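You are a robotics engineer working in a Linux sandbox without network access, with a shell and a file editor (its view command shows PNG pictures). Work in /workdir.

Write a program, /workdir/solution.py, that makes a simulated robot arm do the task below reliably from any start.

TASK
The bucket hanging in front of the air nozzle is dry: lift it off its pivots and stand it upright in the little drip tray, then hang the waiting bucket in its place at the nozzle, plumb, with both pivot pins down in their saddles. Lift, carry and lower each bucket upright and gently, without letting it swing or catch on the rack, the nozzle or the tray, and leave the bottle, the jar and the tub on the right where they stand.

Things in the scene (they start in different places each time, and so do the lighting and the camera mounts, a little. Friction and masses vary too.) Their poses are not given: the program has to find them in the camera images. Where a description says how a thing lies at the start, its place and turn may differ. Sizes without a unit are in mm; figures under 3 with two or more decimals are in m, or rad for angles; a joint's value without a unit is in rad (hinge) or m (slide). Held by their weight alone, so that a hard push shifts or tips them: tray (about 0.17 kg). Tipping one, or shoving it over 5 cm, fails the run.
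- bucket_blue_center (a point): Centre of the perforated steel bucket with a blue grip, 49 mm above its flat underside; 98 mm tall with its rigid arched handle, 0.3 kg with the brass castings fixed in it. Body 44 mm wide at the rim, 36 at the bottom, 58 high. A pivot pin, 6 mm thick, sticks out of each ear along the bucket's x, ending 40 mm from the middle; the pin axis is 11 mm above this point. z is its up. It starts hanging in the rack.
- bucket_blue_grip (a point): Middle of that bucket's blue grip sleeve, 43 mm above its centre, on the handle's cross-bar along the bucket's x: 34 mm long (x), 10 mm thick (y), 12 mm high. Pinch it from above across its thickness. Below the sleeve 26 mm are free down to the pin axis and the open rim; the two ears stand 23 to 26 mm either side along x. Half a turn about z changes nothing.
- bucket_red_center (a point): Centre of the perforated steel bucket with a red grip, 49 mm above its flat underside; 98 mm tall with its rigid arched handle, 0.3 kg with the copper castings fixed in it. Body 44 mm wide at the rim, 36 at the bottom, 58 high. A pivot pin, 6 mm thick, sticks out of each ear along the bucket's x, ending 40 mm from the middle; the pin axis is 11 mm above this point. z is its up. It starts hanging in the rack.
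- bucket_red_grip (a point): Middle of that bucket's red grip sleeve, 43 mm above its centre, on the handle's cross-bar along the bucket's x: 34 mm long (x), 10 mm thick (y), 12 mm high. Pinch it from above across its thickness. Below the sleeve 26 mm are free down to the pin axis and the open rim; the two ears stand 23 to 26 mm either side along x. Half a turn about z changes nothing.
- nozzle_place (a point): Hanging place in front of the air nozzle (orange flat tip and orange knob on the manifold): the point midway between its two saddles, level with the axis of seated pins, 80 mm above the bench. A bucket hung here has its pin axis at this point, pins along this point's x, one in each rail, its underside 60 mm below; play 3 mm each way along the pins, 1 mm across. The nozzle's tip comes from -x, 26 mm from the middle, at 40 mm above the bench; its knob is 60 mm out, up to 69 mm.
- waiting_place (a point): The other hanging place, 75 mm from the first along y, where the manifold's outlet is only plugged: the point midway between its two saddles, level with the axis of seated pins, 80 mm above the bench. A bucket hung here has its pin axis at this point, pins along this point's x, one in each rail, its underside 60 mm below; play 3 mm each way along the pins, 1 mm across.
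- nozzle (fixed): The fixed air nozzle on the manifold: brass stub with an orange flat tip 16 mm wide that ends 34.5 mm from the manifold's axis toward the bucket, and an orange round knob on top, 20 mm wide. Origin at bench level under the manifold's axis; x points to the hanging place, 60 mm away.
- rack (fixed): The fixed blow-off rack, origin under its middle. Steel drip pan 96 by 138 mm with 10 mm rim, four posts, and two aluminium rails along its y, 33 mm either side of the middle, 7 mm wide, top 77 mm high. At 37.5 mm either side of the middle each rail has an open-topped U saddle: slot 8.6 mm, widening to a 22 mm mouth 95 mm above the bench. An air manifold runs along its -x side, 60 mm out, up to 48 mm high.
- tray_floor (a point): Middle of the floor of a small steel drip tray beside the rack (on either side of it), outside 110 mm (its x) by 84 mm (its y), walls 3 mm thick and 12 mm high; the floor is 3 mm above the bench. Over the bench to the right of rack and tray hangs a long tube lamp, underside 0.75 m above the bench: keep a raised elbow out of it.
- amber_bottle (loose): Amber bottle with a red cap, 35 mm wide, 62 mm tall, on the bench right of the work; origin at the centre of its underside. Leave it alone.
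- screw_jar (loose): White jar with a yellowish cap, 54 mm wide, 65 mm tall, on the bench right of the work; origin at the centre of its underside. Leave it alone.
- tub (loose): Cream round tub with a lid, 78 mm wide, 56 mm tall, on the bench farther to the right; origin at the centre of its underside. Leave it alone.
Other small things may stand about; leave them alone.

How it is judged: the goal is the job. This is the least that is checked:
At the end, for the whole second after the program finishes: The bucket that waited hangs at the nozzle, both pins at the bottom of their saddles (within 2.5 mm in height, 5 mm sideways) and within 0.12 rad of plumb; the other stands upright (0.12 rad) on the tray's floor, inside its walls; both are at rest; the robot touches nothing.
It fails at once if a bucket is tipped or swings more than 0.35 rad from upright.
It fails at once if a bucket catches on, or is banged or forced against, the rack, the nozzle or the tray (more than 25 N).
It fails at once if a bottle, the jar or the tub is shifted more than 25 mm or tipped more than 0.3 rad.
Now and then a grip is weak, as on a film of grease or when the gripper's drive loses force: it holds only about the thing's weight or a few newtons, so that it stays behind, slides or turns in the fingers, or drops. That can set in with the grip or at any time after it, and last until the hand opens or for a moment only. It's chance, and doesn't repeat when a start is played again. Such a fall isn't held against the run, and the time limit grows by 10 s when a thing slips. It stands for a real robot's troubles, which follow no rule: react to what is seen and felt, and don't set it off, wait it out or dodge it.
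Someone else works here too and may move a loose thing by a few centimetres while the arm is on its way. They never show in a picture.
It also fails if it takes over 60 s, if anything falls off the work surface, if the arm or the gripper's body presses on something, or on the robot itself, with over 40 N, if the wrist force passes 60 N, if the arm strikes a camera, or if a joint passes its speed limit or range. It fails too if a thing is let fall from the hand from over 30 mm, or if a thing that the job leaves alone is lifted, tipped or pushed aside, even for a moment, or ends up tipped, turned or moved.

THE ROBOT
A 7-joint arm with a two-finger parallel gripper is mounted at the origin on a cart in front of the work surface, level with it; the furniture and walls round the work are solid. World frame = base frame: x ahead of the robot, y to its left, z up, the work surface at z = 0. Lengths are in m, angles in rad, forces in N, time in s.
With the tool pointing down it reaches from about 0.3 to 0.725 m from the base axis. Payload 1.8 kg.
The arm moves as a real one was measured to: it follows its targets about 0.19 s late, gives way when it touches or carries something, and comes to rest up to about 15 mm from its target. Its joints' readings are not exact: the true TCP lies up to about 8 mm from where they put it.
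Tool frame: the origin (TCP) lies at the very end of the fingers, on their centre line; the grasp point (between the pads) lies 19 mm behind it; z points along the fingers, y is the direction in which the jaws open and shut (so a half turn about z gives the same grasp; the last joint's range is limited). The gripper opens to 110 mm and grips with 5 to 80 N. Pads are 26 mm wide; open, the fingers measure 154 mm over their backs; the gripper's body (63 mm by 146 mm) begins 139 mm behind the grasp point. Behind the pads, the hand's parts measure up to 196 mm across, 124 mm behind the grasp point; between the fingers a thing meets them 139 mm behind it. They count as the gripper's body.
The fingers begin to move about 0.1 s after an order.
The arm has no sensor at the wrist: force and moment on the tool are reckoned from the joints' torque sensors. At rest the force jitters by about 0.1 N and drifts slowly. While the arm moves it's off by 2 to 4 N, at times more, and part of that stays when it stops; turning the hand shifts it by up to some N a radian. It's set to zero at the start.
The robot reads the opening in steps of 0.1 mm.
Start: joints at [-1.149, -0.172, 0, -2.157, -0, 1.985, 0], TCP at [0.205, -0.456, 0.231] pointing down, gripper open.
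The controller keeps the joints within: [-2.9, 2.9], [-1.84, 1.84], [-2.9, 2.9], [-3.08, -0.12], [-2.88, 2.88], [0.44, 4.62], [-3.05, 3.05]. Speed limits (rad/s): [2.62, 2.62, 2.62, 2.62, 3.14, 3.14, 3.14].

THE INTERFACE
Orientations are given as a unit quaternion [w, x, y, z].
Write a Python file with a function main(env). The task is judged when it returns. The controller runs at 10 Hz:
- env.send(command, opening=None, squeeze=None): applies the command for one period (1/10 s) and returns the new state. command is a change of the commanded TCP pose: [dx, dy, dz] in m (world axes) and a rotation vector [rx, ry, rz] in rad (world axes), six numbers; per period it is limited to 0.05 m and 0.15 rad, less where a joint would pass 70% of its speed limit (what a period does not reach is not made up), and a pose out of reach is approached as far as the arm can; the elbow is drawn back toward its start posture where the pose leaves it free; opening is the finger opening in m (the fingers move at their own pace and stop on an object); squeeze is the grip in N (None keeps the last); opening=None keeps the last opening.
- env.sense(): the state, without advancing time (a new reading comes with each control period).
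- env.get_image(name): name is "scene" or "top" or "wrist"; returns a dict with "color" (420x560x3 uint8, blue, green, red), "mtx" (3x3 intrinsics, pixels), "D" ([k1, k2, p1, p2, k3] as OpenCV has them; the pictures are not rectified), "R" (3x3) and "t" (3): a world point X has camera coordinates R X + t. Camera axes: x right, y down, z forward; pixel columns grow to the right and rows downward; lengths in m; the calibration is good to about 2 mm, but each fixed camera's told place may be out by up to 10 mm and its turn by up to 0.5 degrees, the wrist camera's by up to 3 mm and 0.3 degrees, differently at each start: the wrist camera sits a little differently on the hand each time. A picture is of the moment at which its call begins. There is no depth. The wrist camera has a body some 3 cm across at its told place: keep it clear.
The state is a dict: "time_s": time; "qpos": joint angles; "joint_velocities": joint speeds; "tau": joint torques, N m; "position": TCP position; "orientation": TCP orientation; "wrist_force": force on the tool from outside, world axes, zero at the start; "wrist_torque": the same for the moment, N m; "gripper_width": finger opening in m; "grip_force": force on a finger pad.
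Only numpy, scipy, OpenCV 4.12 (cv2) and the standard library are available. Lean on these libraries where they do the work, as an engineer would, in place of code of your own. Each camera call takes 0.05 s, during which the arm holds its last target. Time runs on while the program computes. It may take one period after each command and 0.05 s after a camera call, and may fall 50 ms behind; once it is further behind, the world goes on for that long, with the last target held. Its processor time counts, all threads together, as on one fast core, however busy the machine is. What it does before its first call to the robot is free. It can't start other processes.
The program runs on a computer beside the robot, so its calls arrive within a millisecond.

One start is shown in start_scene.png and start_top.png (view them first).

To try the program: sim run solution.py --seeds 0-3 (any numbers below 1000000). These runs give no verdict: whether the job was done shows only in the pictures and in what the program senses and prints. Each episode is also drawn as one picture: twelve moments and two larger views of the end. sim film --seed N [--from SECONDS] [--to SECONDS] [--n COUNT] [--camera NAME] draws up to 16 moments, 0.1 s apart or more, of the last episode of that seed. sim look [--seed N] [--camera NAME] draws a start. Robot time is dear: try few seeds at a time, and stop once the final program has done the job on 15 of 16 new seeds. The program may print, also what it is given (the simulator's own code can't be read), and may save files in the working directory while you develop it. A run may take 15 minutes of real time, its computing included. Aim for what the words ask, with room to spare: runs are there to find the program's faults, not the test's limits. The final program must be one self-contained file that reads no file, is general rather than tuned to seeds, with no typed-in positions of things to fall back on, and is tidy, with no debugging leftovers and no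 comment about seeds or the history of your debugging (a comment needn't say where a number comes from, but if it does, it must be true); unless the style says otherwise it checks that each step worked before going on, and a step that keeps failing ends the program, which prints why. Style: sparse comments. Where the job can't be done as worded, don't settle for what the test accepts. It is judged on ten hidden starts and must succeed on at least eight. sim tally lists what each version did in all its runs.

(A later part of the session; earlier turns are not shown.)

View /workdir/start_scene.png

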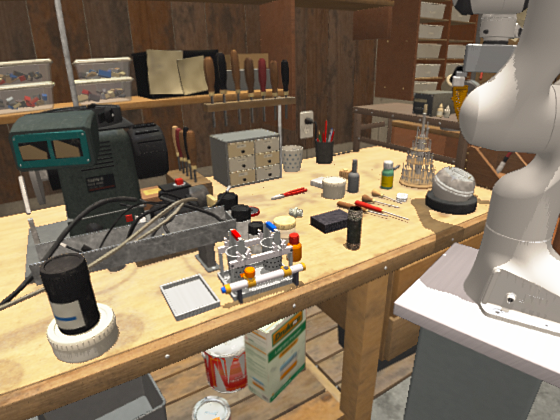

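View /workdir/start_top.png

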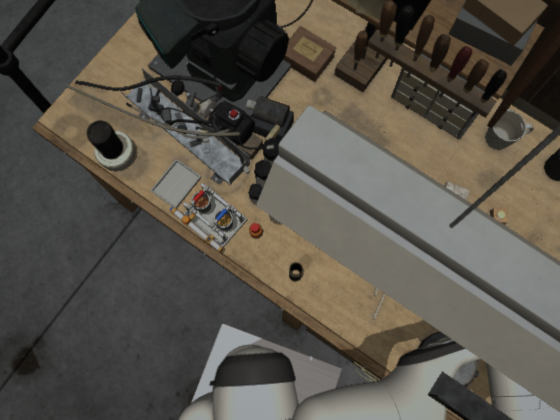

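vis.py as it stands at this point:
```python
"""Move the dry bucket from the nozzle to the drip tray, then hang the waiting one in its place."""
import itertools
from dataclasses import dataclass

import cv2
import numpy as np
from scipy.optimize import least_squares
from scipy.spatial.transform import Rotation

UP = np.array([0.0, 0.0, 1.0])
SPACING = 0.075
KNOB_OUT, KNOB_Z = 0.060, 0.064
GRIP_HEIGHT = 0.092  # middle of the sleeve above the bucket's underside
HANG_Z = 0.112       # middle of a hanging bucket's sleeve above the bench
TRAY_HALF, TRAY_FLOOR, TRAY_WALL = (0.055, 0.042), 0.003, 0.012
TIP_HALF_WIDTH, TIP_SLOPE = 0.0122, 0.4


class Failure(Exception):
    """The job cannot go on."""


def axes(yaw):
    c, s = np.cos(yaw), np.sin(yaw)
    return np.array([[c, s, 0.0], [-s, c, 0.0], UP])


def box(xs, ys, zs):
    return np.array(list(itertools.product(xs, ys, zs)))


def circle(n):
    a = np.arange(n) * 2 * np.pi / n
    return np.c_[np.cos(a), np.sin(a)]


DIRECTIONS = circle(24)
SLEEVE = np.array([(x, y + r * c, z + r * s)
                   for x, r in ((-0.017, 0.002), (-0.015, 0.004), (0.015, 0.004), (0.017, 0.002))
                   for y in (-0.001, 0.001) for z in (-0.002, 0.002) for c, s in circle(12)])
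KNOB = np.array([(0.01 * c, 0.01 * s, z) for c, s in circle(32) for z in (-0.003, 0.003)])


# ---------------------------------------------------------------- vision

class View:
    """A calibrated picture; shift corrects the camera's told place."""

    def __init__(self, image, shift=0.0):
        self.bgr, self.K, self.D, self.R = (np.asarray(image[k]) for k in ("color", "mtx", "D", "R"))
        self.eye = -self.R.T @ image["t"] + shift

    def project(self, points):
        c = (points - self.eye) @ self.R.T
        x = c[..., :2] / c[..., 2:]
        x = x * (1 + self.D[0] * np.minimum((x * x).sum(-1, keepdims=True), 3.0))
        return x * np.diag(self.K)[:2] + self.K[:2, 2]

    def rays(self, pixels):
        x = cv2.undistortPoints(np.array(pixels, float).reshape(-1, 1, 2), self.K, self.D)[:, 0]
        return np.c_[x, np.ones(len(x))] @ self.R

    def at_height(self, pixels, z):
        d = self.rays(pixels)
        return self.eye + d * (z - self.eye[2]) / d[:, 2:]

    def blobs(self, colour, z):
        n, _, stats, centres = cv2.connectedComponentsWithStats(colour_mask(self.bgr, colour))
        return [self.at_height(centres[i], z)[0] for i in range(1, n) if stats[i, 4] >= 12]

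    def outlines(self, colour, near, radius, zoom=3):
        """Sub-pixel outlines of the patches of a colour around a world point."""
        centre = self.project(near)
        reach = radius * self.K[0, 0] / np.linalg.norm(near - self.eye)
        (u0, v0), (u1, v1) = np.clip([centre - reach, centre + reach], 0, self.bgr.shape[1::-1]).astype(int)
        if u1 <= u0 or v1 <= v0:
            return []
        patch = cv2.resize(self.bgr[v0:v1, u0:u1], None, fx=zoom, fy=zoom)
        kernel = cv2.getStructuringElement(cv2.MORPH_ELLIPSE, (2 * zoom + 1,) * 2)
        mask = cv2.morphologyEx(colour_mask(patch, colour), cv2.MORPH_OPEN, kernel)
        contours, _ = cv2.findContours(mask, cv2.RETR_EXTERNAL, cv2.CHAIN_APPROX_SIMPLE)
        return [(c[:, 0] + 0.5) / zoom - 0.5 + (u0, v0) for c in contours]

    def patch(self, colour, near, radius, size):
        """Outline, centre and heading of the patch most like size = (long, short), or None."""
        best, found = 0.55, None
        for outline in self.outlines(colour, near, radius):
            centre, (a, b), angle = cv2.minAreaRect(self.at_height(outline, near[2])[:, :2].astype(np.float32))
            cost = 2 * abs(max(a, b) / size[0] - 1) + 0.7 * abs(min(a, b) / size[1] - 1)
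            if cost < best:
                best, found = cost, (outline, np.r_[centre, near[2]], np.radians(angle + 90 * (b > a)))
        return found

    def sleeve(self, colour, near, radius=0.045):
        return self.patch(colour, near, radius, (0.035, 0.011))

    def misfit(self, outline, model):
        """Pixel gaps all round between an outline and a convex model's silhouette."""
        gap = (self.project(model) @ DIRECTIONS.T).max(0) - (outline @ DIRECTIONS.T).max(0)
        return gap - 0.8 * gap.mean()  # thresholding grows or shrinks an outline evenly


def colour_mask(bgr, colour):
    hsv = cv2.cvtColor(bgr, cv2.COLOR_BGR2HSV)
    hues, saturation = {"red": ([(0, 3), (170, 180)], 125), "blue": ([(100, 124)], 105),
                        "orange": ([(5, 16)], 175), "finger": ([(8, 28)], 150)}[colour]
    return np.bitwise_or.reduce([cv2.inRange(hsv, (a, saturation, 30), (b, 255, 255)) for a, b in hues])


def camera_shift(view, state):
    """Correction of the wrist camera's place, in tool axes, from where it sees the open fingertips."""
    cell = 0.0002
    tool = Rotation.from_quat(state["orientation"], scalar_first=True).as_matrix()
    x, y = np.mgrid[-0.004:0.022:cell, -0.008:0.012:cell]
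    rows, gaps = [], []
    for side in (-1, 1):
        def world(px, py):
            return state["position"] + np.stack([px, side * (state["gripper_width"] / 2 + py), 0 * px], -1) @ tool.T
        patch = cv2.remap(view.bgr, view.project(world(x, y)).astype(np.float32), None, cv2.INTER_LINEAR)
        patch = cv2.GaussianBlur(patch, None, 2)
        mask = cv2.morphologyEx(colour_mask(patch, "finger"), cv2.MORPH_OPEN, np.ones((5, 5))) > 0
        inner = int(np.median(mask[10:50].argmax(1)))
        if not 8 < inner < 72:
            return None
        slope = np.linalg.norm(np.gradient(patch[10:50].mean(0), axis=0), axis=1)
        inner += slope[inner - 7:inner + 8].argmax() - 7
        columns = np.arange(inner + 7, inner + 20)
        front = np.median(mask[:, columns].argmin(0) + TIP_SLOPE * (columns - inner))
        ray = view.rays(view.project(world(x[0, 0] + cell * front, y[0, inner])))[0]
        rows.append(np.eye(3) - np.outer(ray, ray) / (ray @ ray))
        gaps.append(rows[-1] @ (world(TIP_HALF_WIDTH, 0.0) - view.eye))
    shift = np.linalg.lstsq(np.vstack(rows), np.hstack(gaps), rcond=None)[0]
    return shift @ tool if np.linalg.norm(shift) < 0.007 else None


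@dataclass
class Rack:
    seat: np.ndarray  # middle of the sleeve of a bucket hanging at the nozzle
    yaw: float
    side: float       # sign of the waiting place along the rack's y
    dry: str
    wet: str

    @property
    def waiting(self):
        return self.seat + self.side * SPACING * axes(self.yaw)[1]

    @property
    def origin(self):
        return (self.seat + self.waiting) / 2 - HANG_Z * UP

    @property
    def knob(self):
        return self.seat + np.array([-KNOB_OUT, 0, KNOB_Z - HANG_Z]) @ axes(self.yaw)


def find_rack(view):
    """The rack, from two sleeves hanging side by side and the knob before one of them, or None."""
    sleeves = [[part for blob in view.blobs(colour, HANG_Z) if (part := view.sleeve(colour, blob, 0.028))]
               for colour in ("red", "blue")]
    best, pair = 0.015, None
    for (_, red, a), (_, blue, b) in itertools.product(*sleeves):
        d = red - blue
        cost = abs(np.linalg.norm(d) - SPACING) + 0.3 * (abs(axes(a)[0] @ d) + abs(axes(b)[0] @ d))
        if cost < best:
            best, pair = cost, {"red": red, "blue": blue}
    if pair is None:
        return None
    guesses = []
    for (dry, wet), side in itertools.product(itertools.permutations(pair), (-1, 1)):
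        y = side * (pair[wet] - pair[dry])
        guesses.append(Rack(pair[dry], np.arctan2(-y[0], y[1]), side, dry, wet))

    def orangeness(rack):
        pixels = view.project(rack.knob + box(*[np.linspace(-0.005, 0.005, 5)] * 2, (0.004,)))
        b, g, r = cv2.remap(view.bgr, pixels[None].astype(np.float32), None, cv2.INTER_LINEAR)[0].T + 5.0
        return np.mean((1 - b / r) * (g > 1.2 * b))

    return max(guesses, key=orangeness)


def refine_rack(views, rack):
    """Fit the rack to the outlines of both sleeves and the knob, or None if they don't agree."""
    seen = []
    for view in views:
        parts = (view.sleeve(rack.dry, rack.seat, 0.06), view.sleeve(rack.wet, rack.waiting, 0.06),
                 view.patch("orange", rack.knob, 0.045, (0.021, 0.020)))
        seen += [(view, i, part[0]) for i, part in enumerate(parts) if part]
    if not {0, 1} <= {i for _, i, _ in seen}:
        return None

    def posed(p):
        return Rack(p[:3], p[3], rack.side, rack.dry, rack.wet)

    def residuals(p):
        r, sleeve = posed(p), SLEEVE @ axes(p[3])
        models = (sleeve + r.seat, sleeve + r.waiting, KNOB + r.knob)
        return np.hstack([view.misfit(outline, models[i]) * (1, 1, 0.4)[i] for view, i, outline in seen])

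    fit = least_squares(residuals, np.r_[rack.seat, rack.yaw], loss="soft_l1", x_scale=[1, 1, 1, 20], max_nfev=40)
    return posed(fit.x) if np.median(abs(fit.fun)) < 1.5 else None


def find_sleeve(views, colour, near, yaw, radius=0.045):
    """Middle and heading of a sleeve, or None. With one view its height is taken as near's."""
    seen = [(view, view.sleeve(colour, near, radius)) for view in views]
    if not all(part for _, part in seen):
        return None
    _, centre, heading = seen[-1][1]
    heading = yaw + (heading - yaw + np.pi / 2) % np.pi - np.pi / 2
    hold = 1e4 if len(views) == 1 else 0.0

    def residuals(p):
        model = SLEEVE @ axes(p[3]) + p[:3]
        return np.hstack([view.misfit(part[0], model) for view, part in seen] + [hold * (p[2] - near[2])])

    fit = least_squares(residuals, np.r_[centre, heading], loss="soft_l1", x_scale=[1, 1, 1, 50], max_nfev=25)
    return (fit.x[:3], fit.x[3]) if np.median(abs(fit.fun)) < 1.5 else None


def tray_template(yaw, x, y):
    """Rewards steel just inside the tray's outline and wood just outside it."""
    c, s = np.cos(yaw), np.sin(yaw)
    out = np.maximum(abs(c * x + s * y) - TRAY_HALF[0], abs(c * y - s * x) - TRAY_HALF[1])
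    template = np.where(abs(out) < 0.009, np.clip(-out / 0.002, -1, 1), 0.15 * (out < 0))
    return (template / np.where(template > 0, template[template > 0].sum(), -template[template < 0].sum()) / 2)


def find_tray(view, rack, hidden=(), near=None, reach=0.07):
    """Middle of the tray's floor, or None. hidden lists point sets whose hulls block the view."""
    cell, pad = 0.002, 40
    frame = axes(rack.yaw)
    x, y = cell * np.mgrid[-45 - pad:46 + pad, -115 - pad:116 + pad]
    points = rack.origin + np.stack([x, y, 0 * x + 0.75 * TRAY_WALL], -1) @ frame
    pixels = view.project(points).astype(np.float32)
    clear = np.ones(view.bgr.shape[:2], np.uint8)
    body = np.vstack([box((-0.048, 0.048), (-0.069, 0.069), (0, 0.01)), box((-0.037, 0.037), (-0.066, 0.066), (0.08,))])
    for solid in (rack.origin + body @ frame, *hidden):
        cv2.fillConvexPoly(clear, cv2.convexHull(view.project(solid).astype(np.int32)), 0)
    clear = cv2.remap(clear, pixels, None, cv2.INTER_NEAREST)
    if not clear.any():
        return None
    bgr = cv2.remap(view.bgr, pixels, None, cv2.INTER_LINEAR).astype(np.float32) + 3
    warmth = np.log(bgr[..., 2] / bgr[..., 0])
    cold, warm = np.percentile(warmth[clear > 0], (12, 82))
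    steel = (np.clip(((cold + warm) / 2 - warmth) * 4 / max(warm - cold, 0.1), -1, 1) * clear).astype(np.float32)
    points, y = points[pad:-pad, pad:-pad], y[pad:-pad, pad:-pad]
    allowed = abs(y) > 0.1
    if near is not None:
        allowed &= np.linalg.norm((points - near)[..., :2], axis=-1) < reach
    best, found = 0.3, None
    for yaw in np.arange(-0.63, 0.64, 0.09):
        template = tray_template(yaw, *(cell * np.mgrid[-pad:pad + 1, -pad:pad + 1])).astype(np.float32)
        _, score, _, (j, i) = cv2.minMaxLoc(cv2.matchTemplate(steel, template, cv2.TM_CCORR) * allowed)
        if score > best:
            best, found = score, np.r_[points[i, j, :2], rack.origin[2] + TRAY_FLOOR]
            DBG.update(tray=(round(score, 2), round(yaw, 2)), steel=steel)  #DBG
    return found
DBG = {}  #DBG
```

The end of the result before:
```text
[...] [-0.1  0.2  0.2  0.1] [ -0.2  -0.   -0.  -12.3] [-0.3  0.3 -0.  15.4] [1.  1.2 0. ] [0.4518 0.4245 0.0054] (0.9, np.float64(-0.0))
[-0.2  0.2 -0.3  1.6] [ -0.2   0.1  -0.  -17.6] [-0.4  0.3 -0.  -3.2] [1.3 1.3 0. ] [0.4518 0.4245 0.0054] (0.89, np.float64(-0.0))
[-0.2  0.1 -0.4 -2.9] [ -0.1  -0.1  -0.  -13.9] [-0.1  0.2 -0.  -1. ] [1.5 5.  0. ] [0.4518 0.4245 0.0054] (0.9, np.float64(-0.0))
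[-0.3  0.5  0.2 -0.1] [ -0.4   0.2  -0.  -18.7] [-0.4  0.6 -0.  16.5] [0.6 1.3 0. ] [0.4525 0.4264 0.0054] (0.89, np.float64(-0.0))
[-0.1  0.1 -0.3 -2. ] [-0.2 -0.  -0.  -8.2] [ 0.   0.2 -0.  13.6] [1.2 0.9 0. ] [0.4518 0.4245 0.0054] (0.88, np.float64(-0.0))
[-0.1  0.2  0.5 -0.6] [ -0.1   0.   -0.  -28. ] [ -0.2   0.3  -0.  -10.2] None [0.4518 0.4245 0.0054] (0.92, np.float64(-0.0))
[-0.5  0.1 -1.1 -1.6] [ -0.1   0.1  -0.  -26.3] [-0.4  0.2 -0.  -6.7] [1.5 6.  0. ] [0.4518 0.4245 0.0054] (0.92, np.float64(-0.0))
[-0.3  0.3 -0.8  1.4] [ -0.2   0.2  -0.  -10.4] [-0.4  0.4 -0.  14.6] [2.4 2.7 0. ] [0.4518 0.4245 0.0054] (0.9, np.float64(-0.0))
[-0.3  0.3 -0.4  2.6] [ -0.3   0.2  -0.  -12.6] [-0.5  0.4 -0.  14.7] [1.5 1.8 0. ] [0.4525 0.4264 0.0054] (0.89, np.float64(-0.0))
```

```bash
cd /workdir; python3 - <<'E'
s=open('vis.py').read()
a=s.index('def refine_rack');b=s.index('def find_sleeve')
s=s[:a]+'''def refine_rack(views, rack):
    """Fit the rack to both sleeves' outlines in all views, or None if they don't agree."""
    seen = [(view, i, view.sleeve(colour, near, 0.055)) for view in views
            for i, (colour, near) in enumerate(((rack.dry, rack.seat), (rack.wet, rack.waiting)))]
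    if not all(part for _, _, part in seen):
        return None

    def posed(p):
        return Rack(p[:3], p[3], rack.side, rack.dry, rack.wet)

    def residuals(p):
        places, sleeve = (p[:3], posed(p).waiting), SLEEVE @ axes(p[3])
        return np.hstack([view.misfit(part[0], sleeve + places[i]) for view, i, part in seen])

    fit = least_squares(residuals, np.r_[rack.seat, rack.yaw], loss="soft_l1", x_scale=[1, 1, 1, 20], max_nfev=40)
    return posed(fit.x) if np.median(abs(fit.fun)) < 1.5 else None


'''+s[b:]
s='\n'.join(l for l in s.split('\n') if '#DBG' not in l and not l.startswith('KNOB = '))
s=s.replace('"orange": ([(5, 16)], 175), ','')
s=s.replace("import itertools\n","import itertools\nfrom collections import deque\n")
s=s.replace("TIP_HALF_WIDTH, TIP_SLOPE = 0.0122, 0.4\n",'''TIP_HALF_WIDTH, TIP_SLOPE = 0.0122, 0.4
PINCH_DEPTH = 0.020  # TCP below the middle of a held sleeve
HOVER = 0.030        # TCP above the middle of a sleeve when passing over it
OPENING, SQUEEZE = 0.044, 45.0
ATTEMPTS = 4

# Modified DH rows (a, d, alpha), and stiffness and friction fitted to the arm's recorded motion.
LINKS = [(0, 0.333, 0), (0, 0, -np.pi / 2), (0, 0.316, np.pi / 2), (0.0825, 0, np.pi / 2),
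         (-0.0825, 0.384, -np.pi / 2), (0, 0, np.pi / 2), (0.088, 0, np.pi / 2)]
JOINT_STIFFNESS = np.diag([270, 31, 370, 26, 22, 38, 7.5])
TOOL_STIFFNESS = np.diag([190] * 3 + [8.5] * 3)
JOINT_FRICTION = np.array([1.3, 0.71, 1.05, 0.77, 1.0, 1.0, 0.27])
''')
s=s.rstrip()+'''


# ---------------------------------------------------------------- motion

def jacobian(q, tcp):
    frame, columns = np.eye(4), []
    for (a, d, alpha), angle in zip(LINKS, q):
        ca, sa, c, s = np.cos(alpha), np.sin(alpha), np.cos(angle), np.sin(angle)
        frame = frame @ [[c, -s, 0, a], [s * ca, c * ca, -sa, -sa * d], [s * sa, c * sa, ca, ca * d], [0, 0, 0, 1]]
        columns.append(np.r_[np.cross(frame[:3, 2], tcp - frame[:3, 3]), frame[:3, 2]])
    return np.array(columns).T


def pointing_down(yaw):
    return Rotation.from_euler("xz", [np.pi, yaw])


def per_axis(linear, angular):
    return np.repeat([linear, angular], 3)


def twist(change):
    return np.r_[change[:3], 0, 0, change[3]]


class Arm:
    """Servos the downward-pointing hand along (x, y, z, yaw) targets despite lag, sag and stiction."""

    def __init__(self, env):
        self.env = env
        self.state = env.sense()
        self.sent = self.position, self.rotation
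        x = self.rotation.apply([1, 0, 0])
        self.targets = deque([np.r_[self.position, np.arctan2(x[1], x[0])]] * 5, maxlen=5)
        self.integral, self.breakaway = np.zeros(6), np.zeros(7)
        self.load = 0.0
        self.mount = None
        self.calibrate()

    @property
    def position(self):
        return np.array(self.state["position"])

    @property
    def rotation(self):
        return Rotation.from_quat(self.state["orientation"], scalar_first=True)

    @property
    def target(self):
        return self.targets[-1][:3]

    @property
    def yaw(self):
        return self.targets[-1][3]

    @property
    def force(self):
        return np.array(self.state["wrist_force"])

    def calibrate(self):
        if self.mount is None:
            self.mount = camera_shift(View(self.env.get_image("wrist")), self.state)

    def look(self):
        return View(self.env.get_image("wrist"), 0.0 if self.mount is None else self.rotation.apply(self.mount))

    def fingers(self):
        half = self.state["gripper_width"] / 2
        finger = np.vstack([box((-0.016, 0.016), (half - 0.002, half + back), (z,))
                            for back, z in ((0.005, 0.002), (0.025, -0.05), (0.04, -0.15))])
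        return [self.position + self.rotation.apply(finger * (1, side, 1)) for side in (-1, 1)]

    def step(self, position, yaw, opening=None):
        self.targets.append(np.r_[position, yaw])
        before, due, after, previous, newest = self.targets
        advance = twist(newest - previous)
        J = jacobian(self.state["qpos"], self.position)
        error = np.r_[due[:3] - self.position, (pointing_down(due[3]) * self.rotation.inv()).as_rotvec()]
        error = np.clip(error, -per_axis(0.004, 0.03), per_axis(0.004, 0.03))
        speed_error = twist(after - before) / 0.2 - J @ self.state["joint_velocities"]
        self.integral = np.clip(self.integral + per_axis(0.3, 0.13) * error,
                                -per_axis(0.02, 0.08), per_axis(0.02, 0.08))
        # Each joint is pre-loaded to just under its friction, in the direction it has to go next.
        urge = np.linalg.pinv(J) @ (500 * advance + per_axis(90, 25) * error)
        self.breakaway = np.clip(self.breakaway + urge, -1, 1)
        torque = 0.75 * JOINT_FRICTION * self.breakaway + 0.7 * self.load * J[2]
        give = J @ np.linalg.solve(JOINT_STIFFNESS + J.T @ TOOL_STIFFNESS @ J, torque)
        offset = 0.3 * advance + per_axis(0.45, 0.55) * error + 0.06 * speed_error + self.integral + give
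        pose = newest[:3] + offset[:3], Rotation.from_rotvec(offset[3:]) * pointing_down(newest[3])
        command = np.r_[pose[0] - self.sent[0], (pose[1] * self.sent[1].inv()).as_rotvec()]
        self.state, self.sent = self.env.send(command, opening=opening), pose

    def glide(self, goal, speed, yaw=None, via=None, opening=None):
        """Ease to a goal, straight or curving toward via, yielding after each period."""
        start = self.targets[-1]
        end = np.r_[goal, start[3] if yaw is None else yaw]
        middle = (start + end) / 2
        if via is not None:
            middle[:3] = via
        length = np.linalg.norm((middle - start)[:3]) + np.linalg.norm((end - middle)[:3])
        duration = max(length / speed, np.sqrt(length / 0.06), abs(end[3] - start[3]) / 0.6, 0.1)
        for u in np.linspace(0, 1, int(np.ceil(duration * 10)) + 1)[1:]:
            u = u * u * (3 - 2 * u)
            pose = (1 - u) ** 2 * start + 2 * u * (1 - u) * middle + u * u * end
            self.step(pose[:3], pose[3], opening)
            yield

    def settle(self, tolerance=0.001, periods=12):
        for i in range(periods):
            self.step(self.target, self.yaw)
            if i >= 2 and np.linalg.norm((self.target - self.position) * (1, 1, 0.6)) < tolerance:
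                return

    def move(self, goal, speed=0.12, tolerance=0.003, **options):
        for _ in self.glide(goal, speed, **options):
            pass
        self.settle(tolerance)

    def hold(self, periods, opening=None, squeeze=None):
        for _ in range(periods):
            self.state = self.env.send(np.zeros(6), opening=opening, squeeze=squeeze)

    def stop(self):
        """Give up the rest of a vertical move and stay at the present height."""
        self.targets.extend([np.r_[self.target[:2], self.position[2], self.yaw]] * 5)


# ---------------------------------------------------------------- the job

class Job:
    def __init__(self, env):
        self.env = env
        self.arm = Arm(env)
        self.rack = self.tray = None
        self.colour = self.first_mark = None
        self.in_hand = np.zeros(3)  # sleeve relative to the TCP, in the hand's level axes
        self.slide = 0.0            # how far it has since sunk in the fingers

    def run(self):
        self.survey()
        rack = self.rack
        self.transfer(rack.dry, rack.seat)
        self.transfer(rack.wet, rack.waiting)
        self.arm.move(self.arm.target + 0.03 * UP)
        self.arm.hold(5)

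    def survey(self):
        arm = self.arm
        for name in ("top", "scene") * 2:
            overview = View(self.env.get_image(name))
            if rough := find_rack(overview):
                break
        else:
            raise Failure("the fixed cameras do not show the two buckets in the rack")
        self.tray = find_tray(overview, rough)
        back = -0.035 * axes(rough.yaw)[0]
        goal = rough.waiting + back + 0.09 * UP
        bend = (arm.position + goal) / 2
        bend[:2] *= 1.15 * np.linalg.norm(arm.position[:2]) / np.linalg.norm(bend[:2])
        bend[2] = arm.position[2]
        arm.move(goal, 0.25, yaw=rough.yaw, via=bend)
        for attempt in range(ATTEMPTS):
            arm.calibrate()
            first = arm.look()
            rack = find_rack(first) or rough
            arm.move(rack.seat + back + (HOVER + 0.012) * UP, yaw=rack.yaw, opening=OPENING)
            second = arm.look()
            self.rack = refine_rack([first, second], rack)
            if self.rack:
                self.update_tray(second)
                if self.tray is not None:
                    return
            arm.move(goal + 0.3 * (attempt + 1) * back)
        raise Failure("the wrist camera cannot locate the " + ("tray" if self.rack else "rack"))

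    def update_tray(self, view, sleeve=None):
        """Find the tray again, ignoring a bucket whose sleeve is given; return how far it has moved."""
        hidden = self.arm.fingers()
        if sleeve is not None:
            hidden.append(sleeve + np.array([(0.025 * c, 0.025 * s, z) for c, s in circle(12)
                                             for z in (-GRIP_HEIGHT, -0.02)]))
        old, new = self.tray, find_tray(view, self.rack, hidden, self.tray)
        if new is not None:
            self.tray = new
        return 0.0 if old is None else np.linalg.norm(self.tray - old)

    def goal(self, colour):
        return self.tray + GRIP_HEIGHT * UP if colour == self.rack.dry else self.rack.seat

    def transfer(self, colour, near):
        sleeve, yaw = self.locate(colour, near, approach=True)
        for _ in range(ATTEMPTS):
            near = self.carry(sleeve, yaw) if self.grasp(colour, sleeve, yaw) else sleeve
            self.release()
            sleeve, yaw = self.locate(colour, near, approach=False)
            if self.in_place(colour, sleeve, yaw):
                return
            print(f"the {colour} bucket is not in place yet")
        raise Failure(f"the {colour} bucket could not be put in place in {ATTEMPTS} attempts")

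    def in_place(self, colour, sleeve, yaw):
        miss = abs(axes(self.rack.yaw) @ (sleeve - self.goal(colour)))
        if colour == self.rack.dry:
            return np.hypot(miss[0] / 1.4, miss[1]) < 0.017 and miss[2] < 0.006
        return (miss < (0.004, 0.0025, 0.005)).all() and abs(yaw - self.rack.yaw) < 0.09

    def locate(self, colour, near, approach):
        """Triangulate a sleeve from two stations; on an approach the second is right above it."""
        arm, rack = self.arm, self.rack
        for _ in range(ATTEMPTS):
            above = np.r_[near[:2], rack.seat[2] + HOVER]
            views = []
            for station in (above, above - 0.04 * axes(rack.yaw)[0])[::-1 if approach else 1]:
                arm.move(station, yaw=rack.yaw)
                views.append(arm.look())
            found = find_sleeve(views, colour, near, rack.yaw)
            if found and np.linalg.norm((found[0] - near)[:2]) < 0.012:
                if found[0][2] - rack.origin[2] < GRIP_HEIGHT - 0.012:
                    raise Failure(f"the {colour} bucket has tipped over")
                return found
            parts = [view.sleeve(colour, np.r_[near[:2], rack.seat[2] - 0.01], 0.2) for view in views]
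            near = next((part[1] for part in parts[::1 if approach else -1] if part), near)
            approach = True
        raise Failure(f"the {colour} bucket is not to be seen upright")

    def grasp(self, colour, sleeve, yaw):
        arm, rack = self.arm, self.rack
        if self.on_rails(sleeve) and abs(yaw - rack.yaw) < 0.07:
            yaw, sleeve = rack.yaw, np.r_[sleeve[:2], rack.seat[2]]
        if np.linalg.norm((arm.target - sleeve)[:2]) > 0.004 or abs(arm.yaw - yaw) > 0.05:
            arm.move(np.r_[sleeve[:2], arm.target[2]], yaw=yaw)
        found = find_sleeve([arm.look()], colour, sleeve, yaw)
        if not found or np.linalg.norm(found[0] - sleeve) > 0.006:
            return False
        sleeve, free = found[0], arm.force
        for _ in arm.glide(sleeve - PINCH_DEPTH * UP, 0.04):
            if arm.force[2] - free[2] > 9:
                arm.stop()
                print("the fingers met something on the way down")
                return False
        arm.settle(0.0007)
        for opening in (0.026, 0.018, 0.014, 0.012, 0.010):
            arm.step(arm.target, yaw, opening)
        arm.hold(2, 0.0, 10.0)
        arm.hold(3, 0.0, SQUEEZE)
        self.colour, self.slide = colour, 0.0
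        self.in_hand = axes(yaw) @ (sleeve - arm.position) * (1, 0, 1)
        self.first_mark = self.mark(arm.look())
        return self.holding() and self.first_mark is not None

    def on_rails(self, sleeve):
        return (abs(axes(self.rack.yaw) @ (sleeve - self.rack.origin) - HANG_Z * UP) < (0.006, 0.07, 0.005)).all()

    def holding(self):
        return 0.006 < self.arm.state["gripper_width"] < 0.015

    def held_sleeve(self):
        return self.arm.position + self.in_hand @ axes(self.arm.yaw) - self.slide * UP

    def hand_for(self, sleeve, yaw):
        return sleeve - self.in_hand @ axes(yaw) + self.slide * UP

    def mark(self, view):
        """Picture row of the held sleeve's free end, which shows beyond the pads, or None."""
        outlines = view.outlines(self.colour, self.held_sleeve() + 0.012 * axes(self.arm.yaw)[0], 0.02)
        if not outlines:
            return None
        return max(outlines, key=lambda o: cv2.contourArea(o.astype(np.float32)))[:, 1].min()

    def watch_grip(self, view):
        mark = self.mark(view)
        if mark is not None:
            sunk = (self.first_mark - mark) * SINK_PER_ROW
            self.slide = min(sunk, 0.026) if sunk > 0.003 else 0.0

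    def route(self, start, goal):
        """Sleeve waypoints from above start to above goal: low between the rails if that way is free."""
        rack = self.rack
        along = rack.side * axes(rack.yaw)[1]
        points = [start, goal]
        low = self.on_rails(start) and (self.colour == rack.wet or (goal - rack.seat) @ along < -0.068)
        if low and self.colour == rack.dry:
            points.insert(1, rack.seat - 0.06 * along)
        return [np.r_[p[:2], rack.seat[2] + (0.042 if low else 0.118)] for p in points]

    def haul(self, sleeve, speed, yaw, stop_on_slip=False):
        """Move the held sleeve to a point; False if the bucket was lost, snagged or (optionally) slid."""
        arm = self.arm
        free = arm.force
        for i, _ in enumerate(arm.glide(self.hand_for(sleeve, yaw), speed, yaw)):
            if i % 3 == 2:
                self.watch_grip(arm.look())
            if not self.holding() or np.linalg.norm(arm.force - free) > 12 or (stop_on_slip and self.slide):
                arm.stop()
                return False
        return True

    def carry(self, start, start_yaw):
        """Take the held bucket to its goal, or back if the grip fails; return where it should now be."""
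        arm, rack = self.arm, self.rack
        to_tray, yaw = self.colour == rack.dry, arm.yaw
        start = self.held_sleeve()
        arm.load = BUCKET_WEIGHT
        top = self.route(start, self.goal(self.colour))[0]
        if not (self.haul(start + 0.042 * UP, 0.028, yaw, True) and self.haul(top, 0.07, yaw, True)):
            print(f"the {self.colour} bucket slipped or snagged while being lifted")
            return self.set_down(start, yaw)
        if to_tray:
            self.update_tray(arm.look(), self.held_sleeve())
        for point in self.route(start, self.goal(self.colour)):
            if not self.haul(point, 0.09 if point[2] > rack.seat[2] + 0.1 else 0.055, rack.yaw):
                if not self.holding():
                    print(f"the {self.colour} bucket was dropped")
                    return self.held_sleeve()
                raise Failure(f"the {self.colour} bucket ran into something")
        for _ in range(ATTEMPTS):
            arm.settle(0.003 if to_tray else 0.0007)
            view = arm.look()
            self.watch_grip(view)
            if not to_tray or self.update_tray(view, self.held_sleeve()) < 0.006:
                break
            self.haul(np.r_[self.tray[:2], top[2]], 0.06, rack.yaw)
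        return self.set_down(self.goal(self.colour), rack.yaw)

    def set_down(self, sleeve, yaw):
        """Lower the bucket until its support is felt; return where it should now be."""
        arm = self.arm
        if self.holding() and self.held_sleeve()[2] > sleeve[2] + 0.05:
            self.haul(sleeve + (0.04 if self.on_rails(sleeve) else 0.022) * UP, 0.07, yaw)
            arm.settle(0.003)
        free = deque([arm.force[2]], maxlen=12)
        integrals = deque([arm.integral], maxlen=5)
        speed = 0.0
        for i in range(70):
            gap = arm.target[2] - self.hand_for(sleeve, yaw)[2]
            support = arm.force[2] - np.median(free)
            stalled = arm.position[2] - arm.targets[1][2] > 0.0005
            if not self.holding() or gap < -0.012 or support > 7 or (gap < 0 and stalled and support > 3.5):
                break
            free.append(arm.force[2])
            integrals.append(arm.integral)
            speed = min(speed + 0.008, np.clip(2 * gap, 0.009, 0.028))
            arm.step(np.r_[self.hand_for(sleeve, yaw)[:2], arm.target[2] - 0.1 * speed], yaw)
            if i % 4 == 3 and gap > 0.004:
                self.watch_grip(arm.look())
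        arm.stop()
        arm.load, arm.integral = 0.0, integrals[0]
        arm.step(arm.target, yaw)
        return np.r_[self.held_sleeve()[:2], sleeve[2]]

    def release(self):
        """Part the fingers slowly, so that the bucket is not set swinging, and rise clear."""
        arm = self.arm
        arm.load = 0.0
        if self.holding():
            width = arm.state["gripper_width"]
            arm.hold(1, 0.0, 8.0)
            for extra in (0.001, 0.002, 0.003, 0.005, 0.01):
                arm.hold(1, width + extra)
        arm.hold(2, OPENING)
        arm.stop()
        for _ in arm.glide(np.r_[arm.target[:2], max(self.rack.seat[2] + HOVER, arm.target[2])], 0.06):
            pass


def main(env):
    cv2.setNumThreads(1)
    try:
        Job(env).run()
        print("done: the dry bucket stands in the tray and the other hangs at the nozzle")
    except Failure as failure:
        print("stopped:", failure)
'''
s=s.replace("ATTEMPTS = 4\n","BUCKET_WEIGHT = 3.0\nSINK_PER_ROW = 0.0023  # a held sleeve sinks this far per picture row that its end moves\nATTEMPTS = 4\n")
s=s.replace("self.carry(sleeve, yaw)","self.carry()").replace("def carry(self, start, start_yaw)","def carry(self)")
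open('solution.py','w').write(s)
E
cat > wrap.txt <<'E'

import pickle as _pk, sys as _sys
_main = main
def main(env):
    np.set_printoptions(precision=4, suppress=True, linewidth=200)
    log, ims, J = [], [], {}
    def phase():
        f, n = _sys._getframe(2), []
        while f: n.append(f.f_code.co_name); f = f.f_back
        return '/'.join(x for x in n[::-1] if x in ('survey','locate','grasp','carry','haul','set_down','release','settle','hold','right','search'))
    class E:
        def sense(s): return env.sense()
        def send(s, c, **k):
            st = env.send(c, **k); j = J['j']
            log.append((phase(), st, j.arm.targets[2].copy(), j.slide, j.arm.integral.copy())); return st
        def get_image(s, n):
            t = env.sense(); im = env.get_image(n); ims.append((phase(), n, t, im)); return im
    def trace(name):
        f = getattr(Job, name)
        def g(self, *a, **k):
            J['j'] = self; r = f(self, *a, **k); x = ''
            if name == 'survey': x = (self.rack, self.tray, self.arm.mount)
            if name == 'grasp': x = (self.in_hand*1e3, self.arm.state['gripper_width'])
            if name == 'set_down': x = ('miss', (axes(a[1]) @ (self.held_sleeve() - a[0])*1e3).round(1), 'slide', self.slide)
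            if name == 'in_place': x = ((axes(self.rack.yaw) @ (a[1] - self.goal(a[0]))*1e3).round(1), round(float(a[2]-self.rack.yaw),3))
            if name != 'update_tray' or r is None or r > 0.0045: print('%.1f' % self.arm.state['time_s'], name, '' if name=='set_down' else r, *x)
            return r
        setattr(Job, name, g)
    for n in ('survey', 'grasp', 'set_down', 'in_place', 'update_tray'): trace(n)
    try: _main(E())
    finally:
        tag = '%d' % (abs(next(i for _, n, _, i in ims if n == 'top')['t'][0]) * 1e7 % 100000); print('tag', tag)
        _pk.dump((log, ims), open('d/r_%s.pkl' % tag, 'wb'))
E
cat > go <<'E'
cat solution.py wrap.txt > dev.py; sim run dev.py --seeds $1
E
cat > lg.py <<'E'
import pickle,sys,numpy as np
from scipy.spatial.transform import Rotation as R
np.set_printoptions(precision=1,suppress=True,linewidth=200,floatmode='fixed',sign=' ')
log,ims=pickle.load(open('d/r_%s.pkl'%sys.argv[1],'rb'))
for ph,s,t,sl,I in log[::int(sys.argv[4]) if len(sys.argv)>4 else 1]:
    if float(sys.argv[2])<=s['time_s']<=float(sys.argv[3]): print('%.2f %-20s z%.1f'%(s['time_s'],ph[-20:],s['position'][2]*1e3),(s['position']-t[:3])*1e3,((R.from_quat(s['orientation'],scalar_first=True)*R.from_euler('xz',[np.pi,t[3]]).inv()).as_rotvec()*1e3).astype(int),'F',s['wrist_force'],'w%.1f g%.0f sl%.1f'%(s['gripper_width']*1e3,s['grip_force'],sl*1e3))
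E
sh go 0-1
```

```text
seed 0: ran (42.5 s)
  peaks (forces smoothed over 0.04 s; joint_speed as a share of its limit): {'wrist_N': 4.18, 'joint_speed': 0.19}
  printed:
    5.8 update_tray 0.004585692846525854
    5.8 survey None Rack(seat=array([0.4243, 0.3014, 0.1134]), yaw=np.float64(-0.3581847195434262), side=-1, dry='blue', wet='red') [0.4508 0.418  0.0044] [ 0.0009 -0.0008  0.0001]
    10.7 grasp True [-0.1415 -0.     19.8386] 0.0074730000000000005
    19.2 set_down  miss [0.4 0.5 0.6] slide 0.0
    22.9 in_place True [1.  0.3 1.4] -0.005
    28.9 grasp True [-0.0665 -0.     19.8265] 0.0074730000000000005
    36.1 set_down  miss [-0.3  0.2  0.2] slide 0.0
    39.5 in_place True [0.1 0.1 0.9] -0.007
    done: the dry bucket stands in the tray and the other hangs at the nozzle
    tag 6840
seed 1: ran (43.2 s)
  peaks (forces smoothed over 0.04 s; joint_speed as a share of its limit): {'wrist_N': 3.44, 'joint_speed': 0.18}
  printed:
    6.8 update_tray 0.021579692313329825
    6.8 survey None Rack(seat=array([0.4376, 0.3613, 0.1164]), yaw=np.float64(-0.17372174498598572), side=1, dry='blue', wet='red') [0.4121 0.2739 0.0074] [0.0003 0.002  0.    ]
    11.6 grasp True [-0.1998 -0.     19.8007] 0.0074730000000000005
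    19.6 set_down  miss [ 0.4  0.7 -0.3] slide 0.0
    23.4 in_place True [ 0.1 -0.  -1.9] -0.002
    29.4 grasp True [ 0.5463 -0.     19.8835] 0.0074730000000000005
    36.8 set_down  miss [ 0.   0.2 -0.4] slide 0.0
    40.2 in_place True [-0.2 -0.2 -1.7] -0.006
    done: the dry bucket stands in the tray and the other hangs at the nozzle
    tag 91686
seed 0 drawn, picture: /workdir/pics/film_13_0.png
seed 1 drawn, picture: /workdir/pics/film_13_1.png
2 run
```

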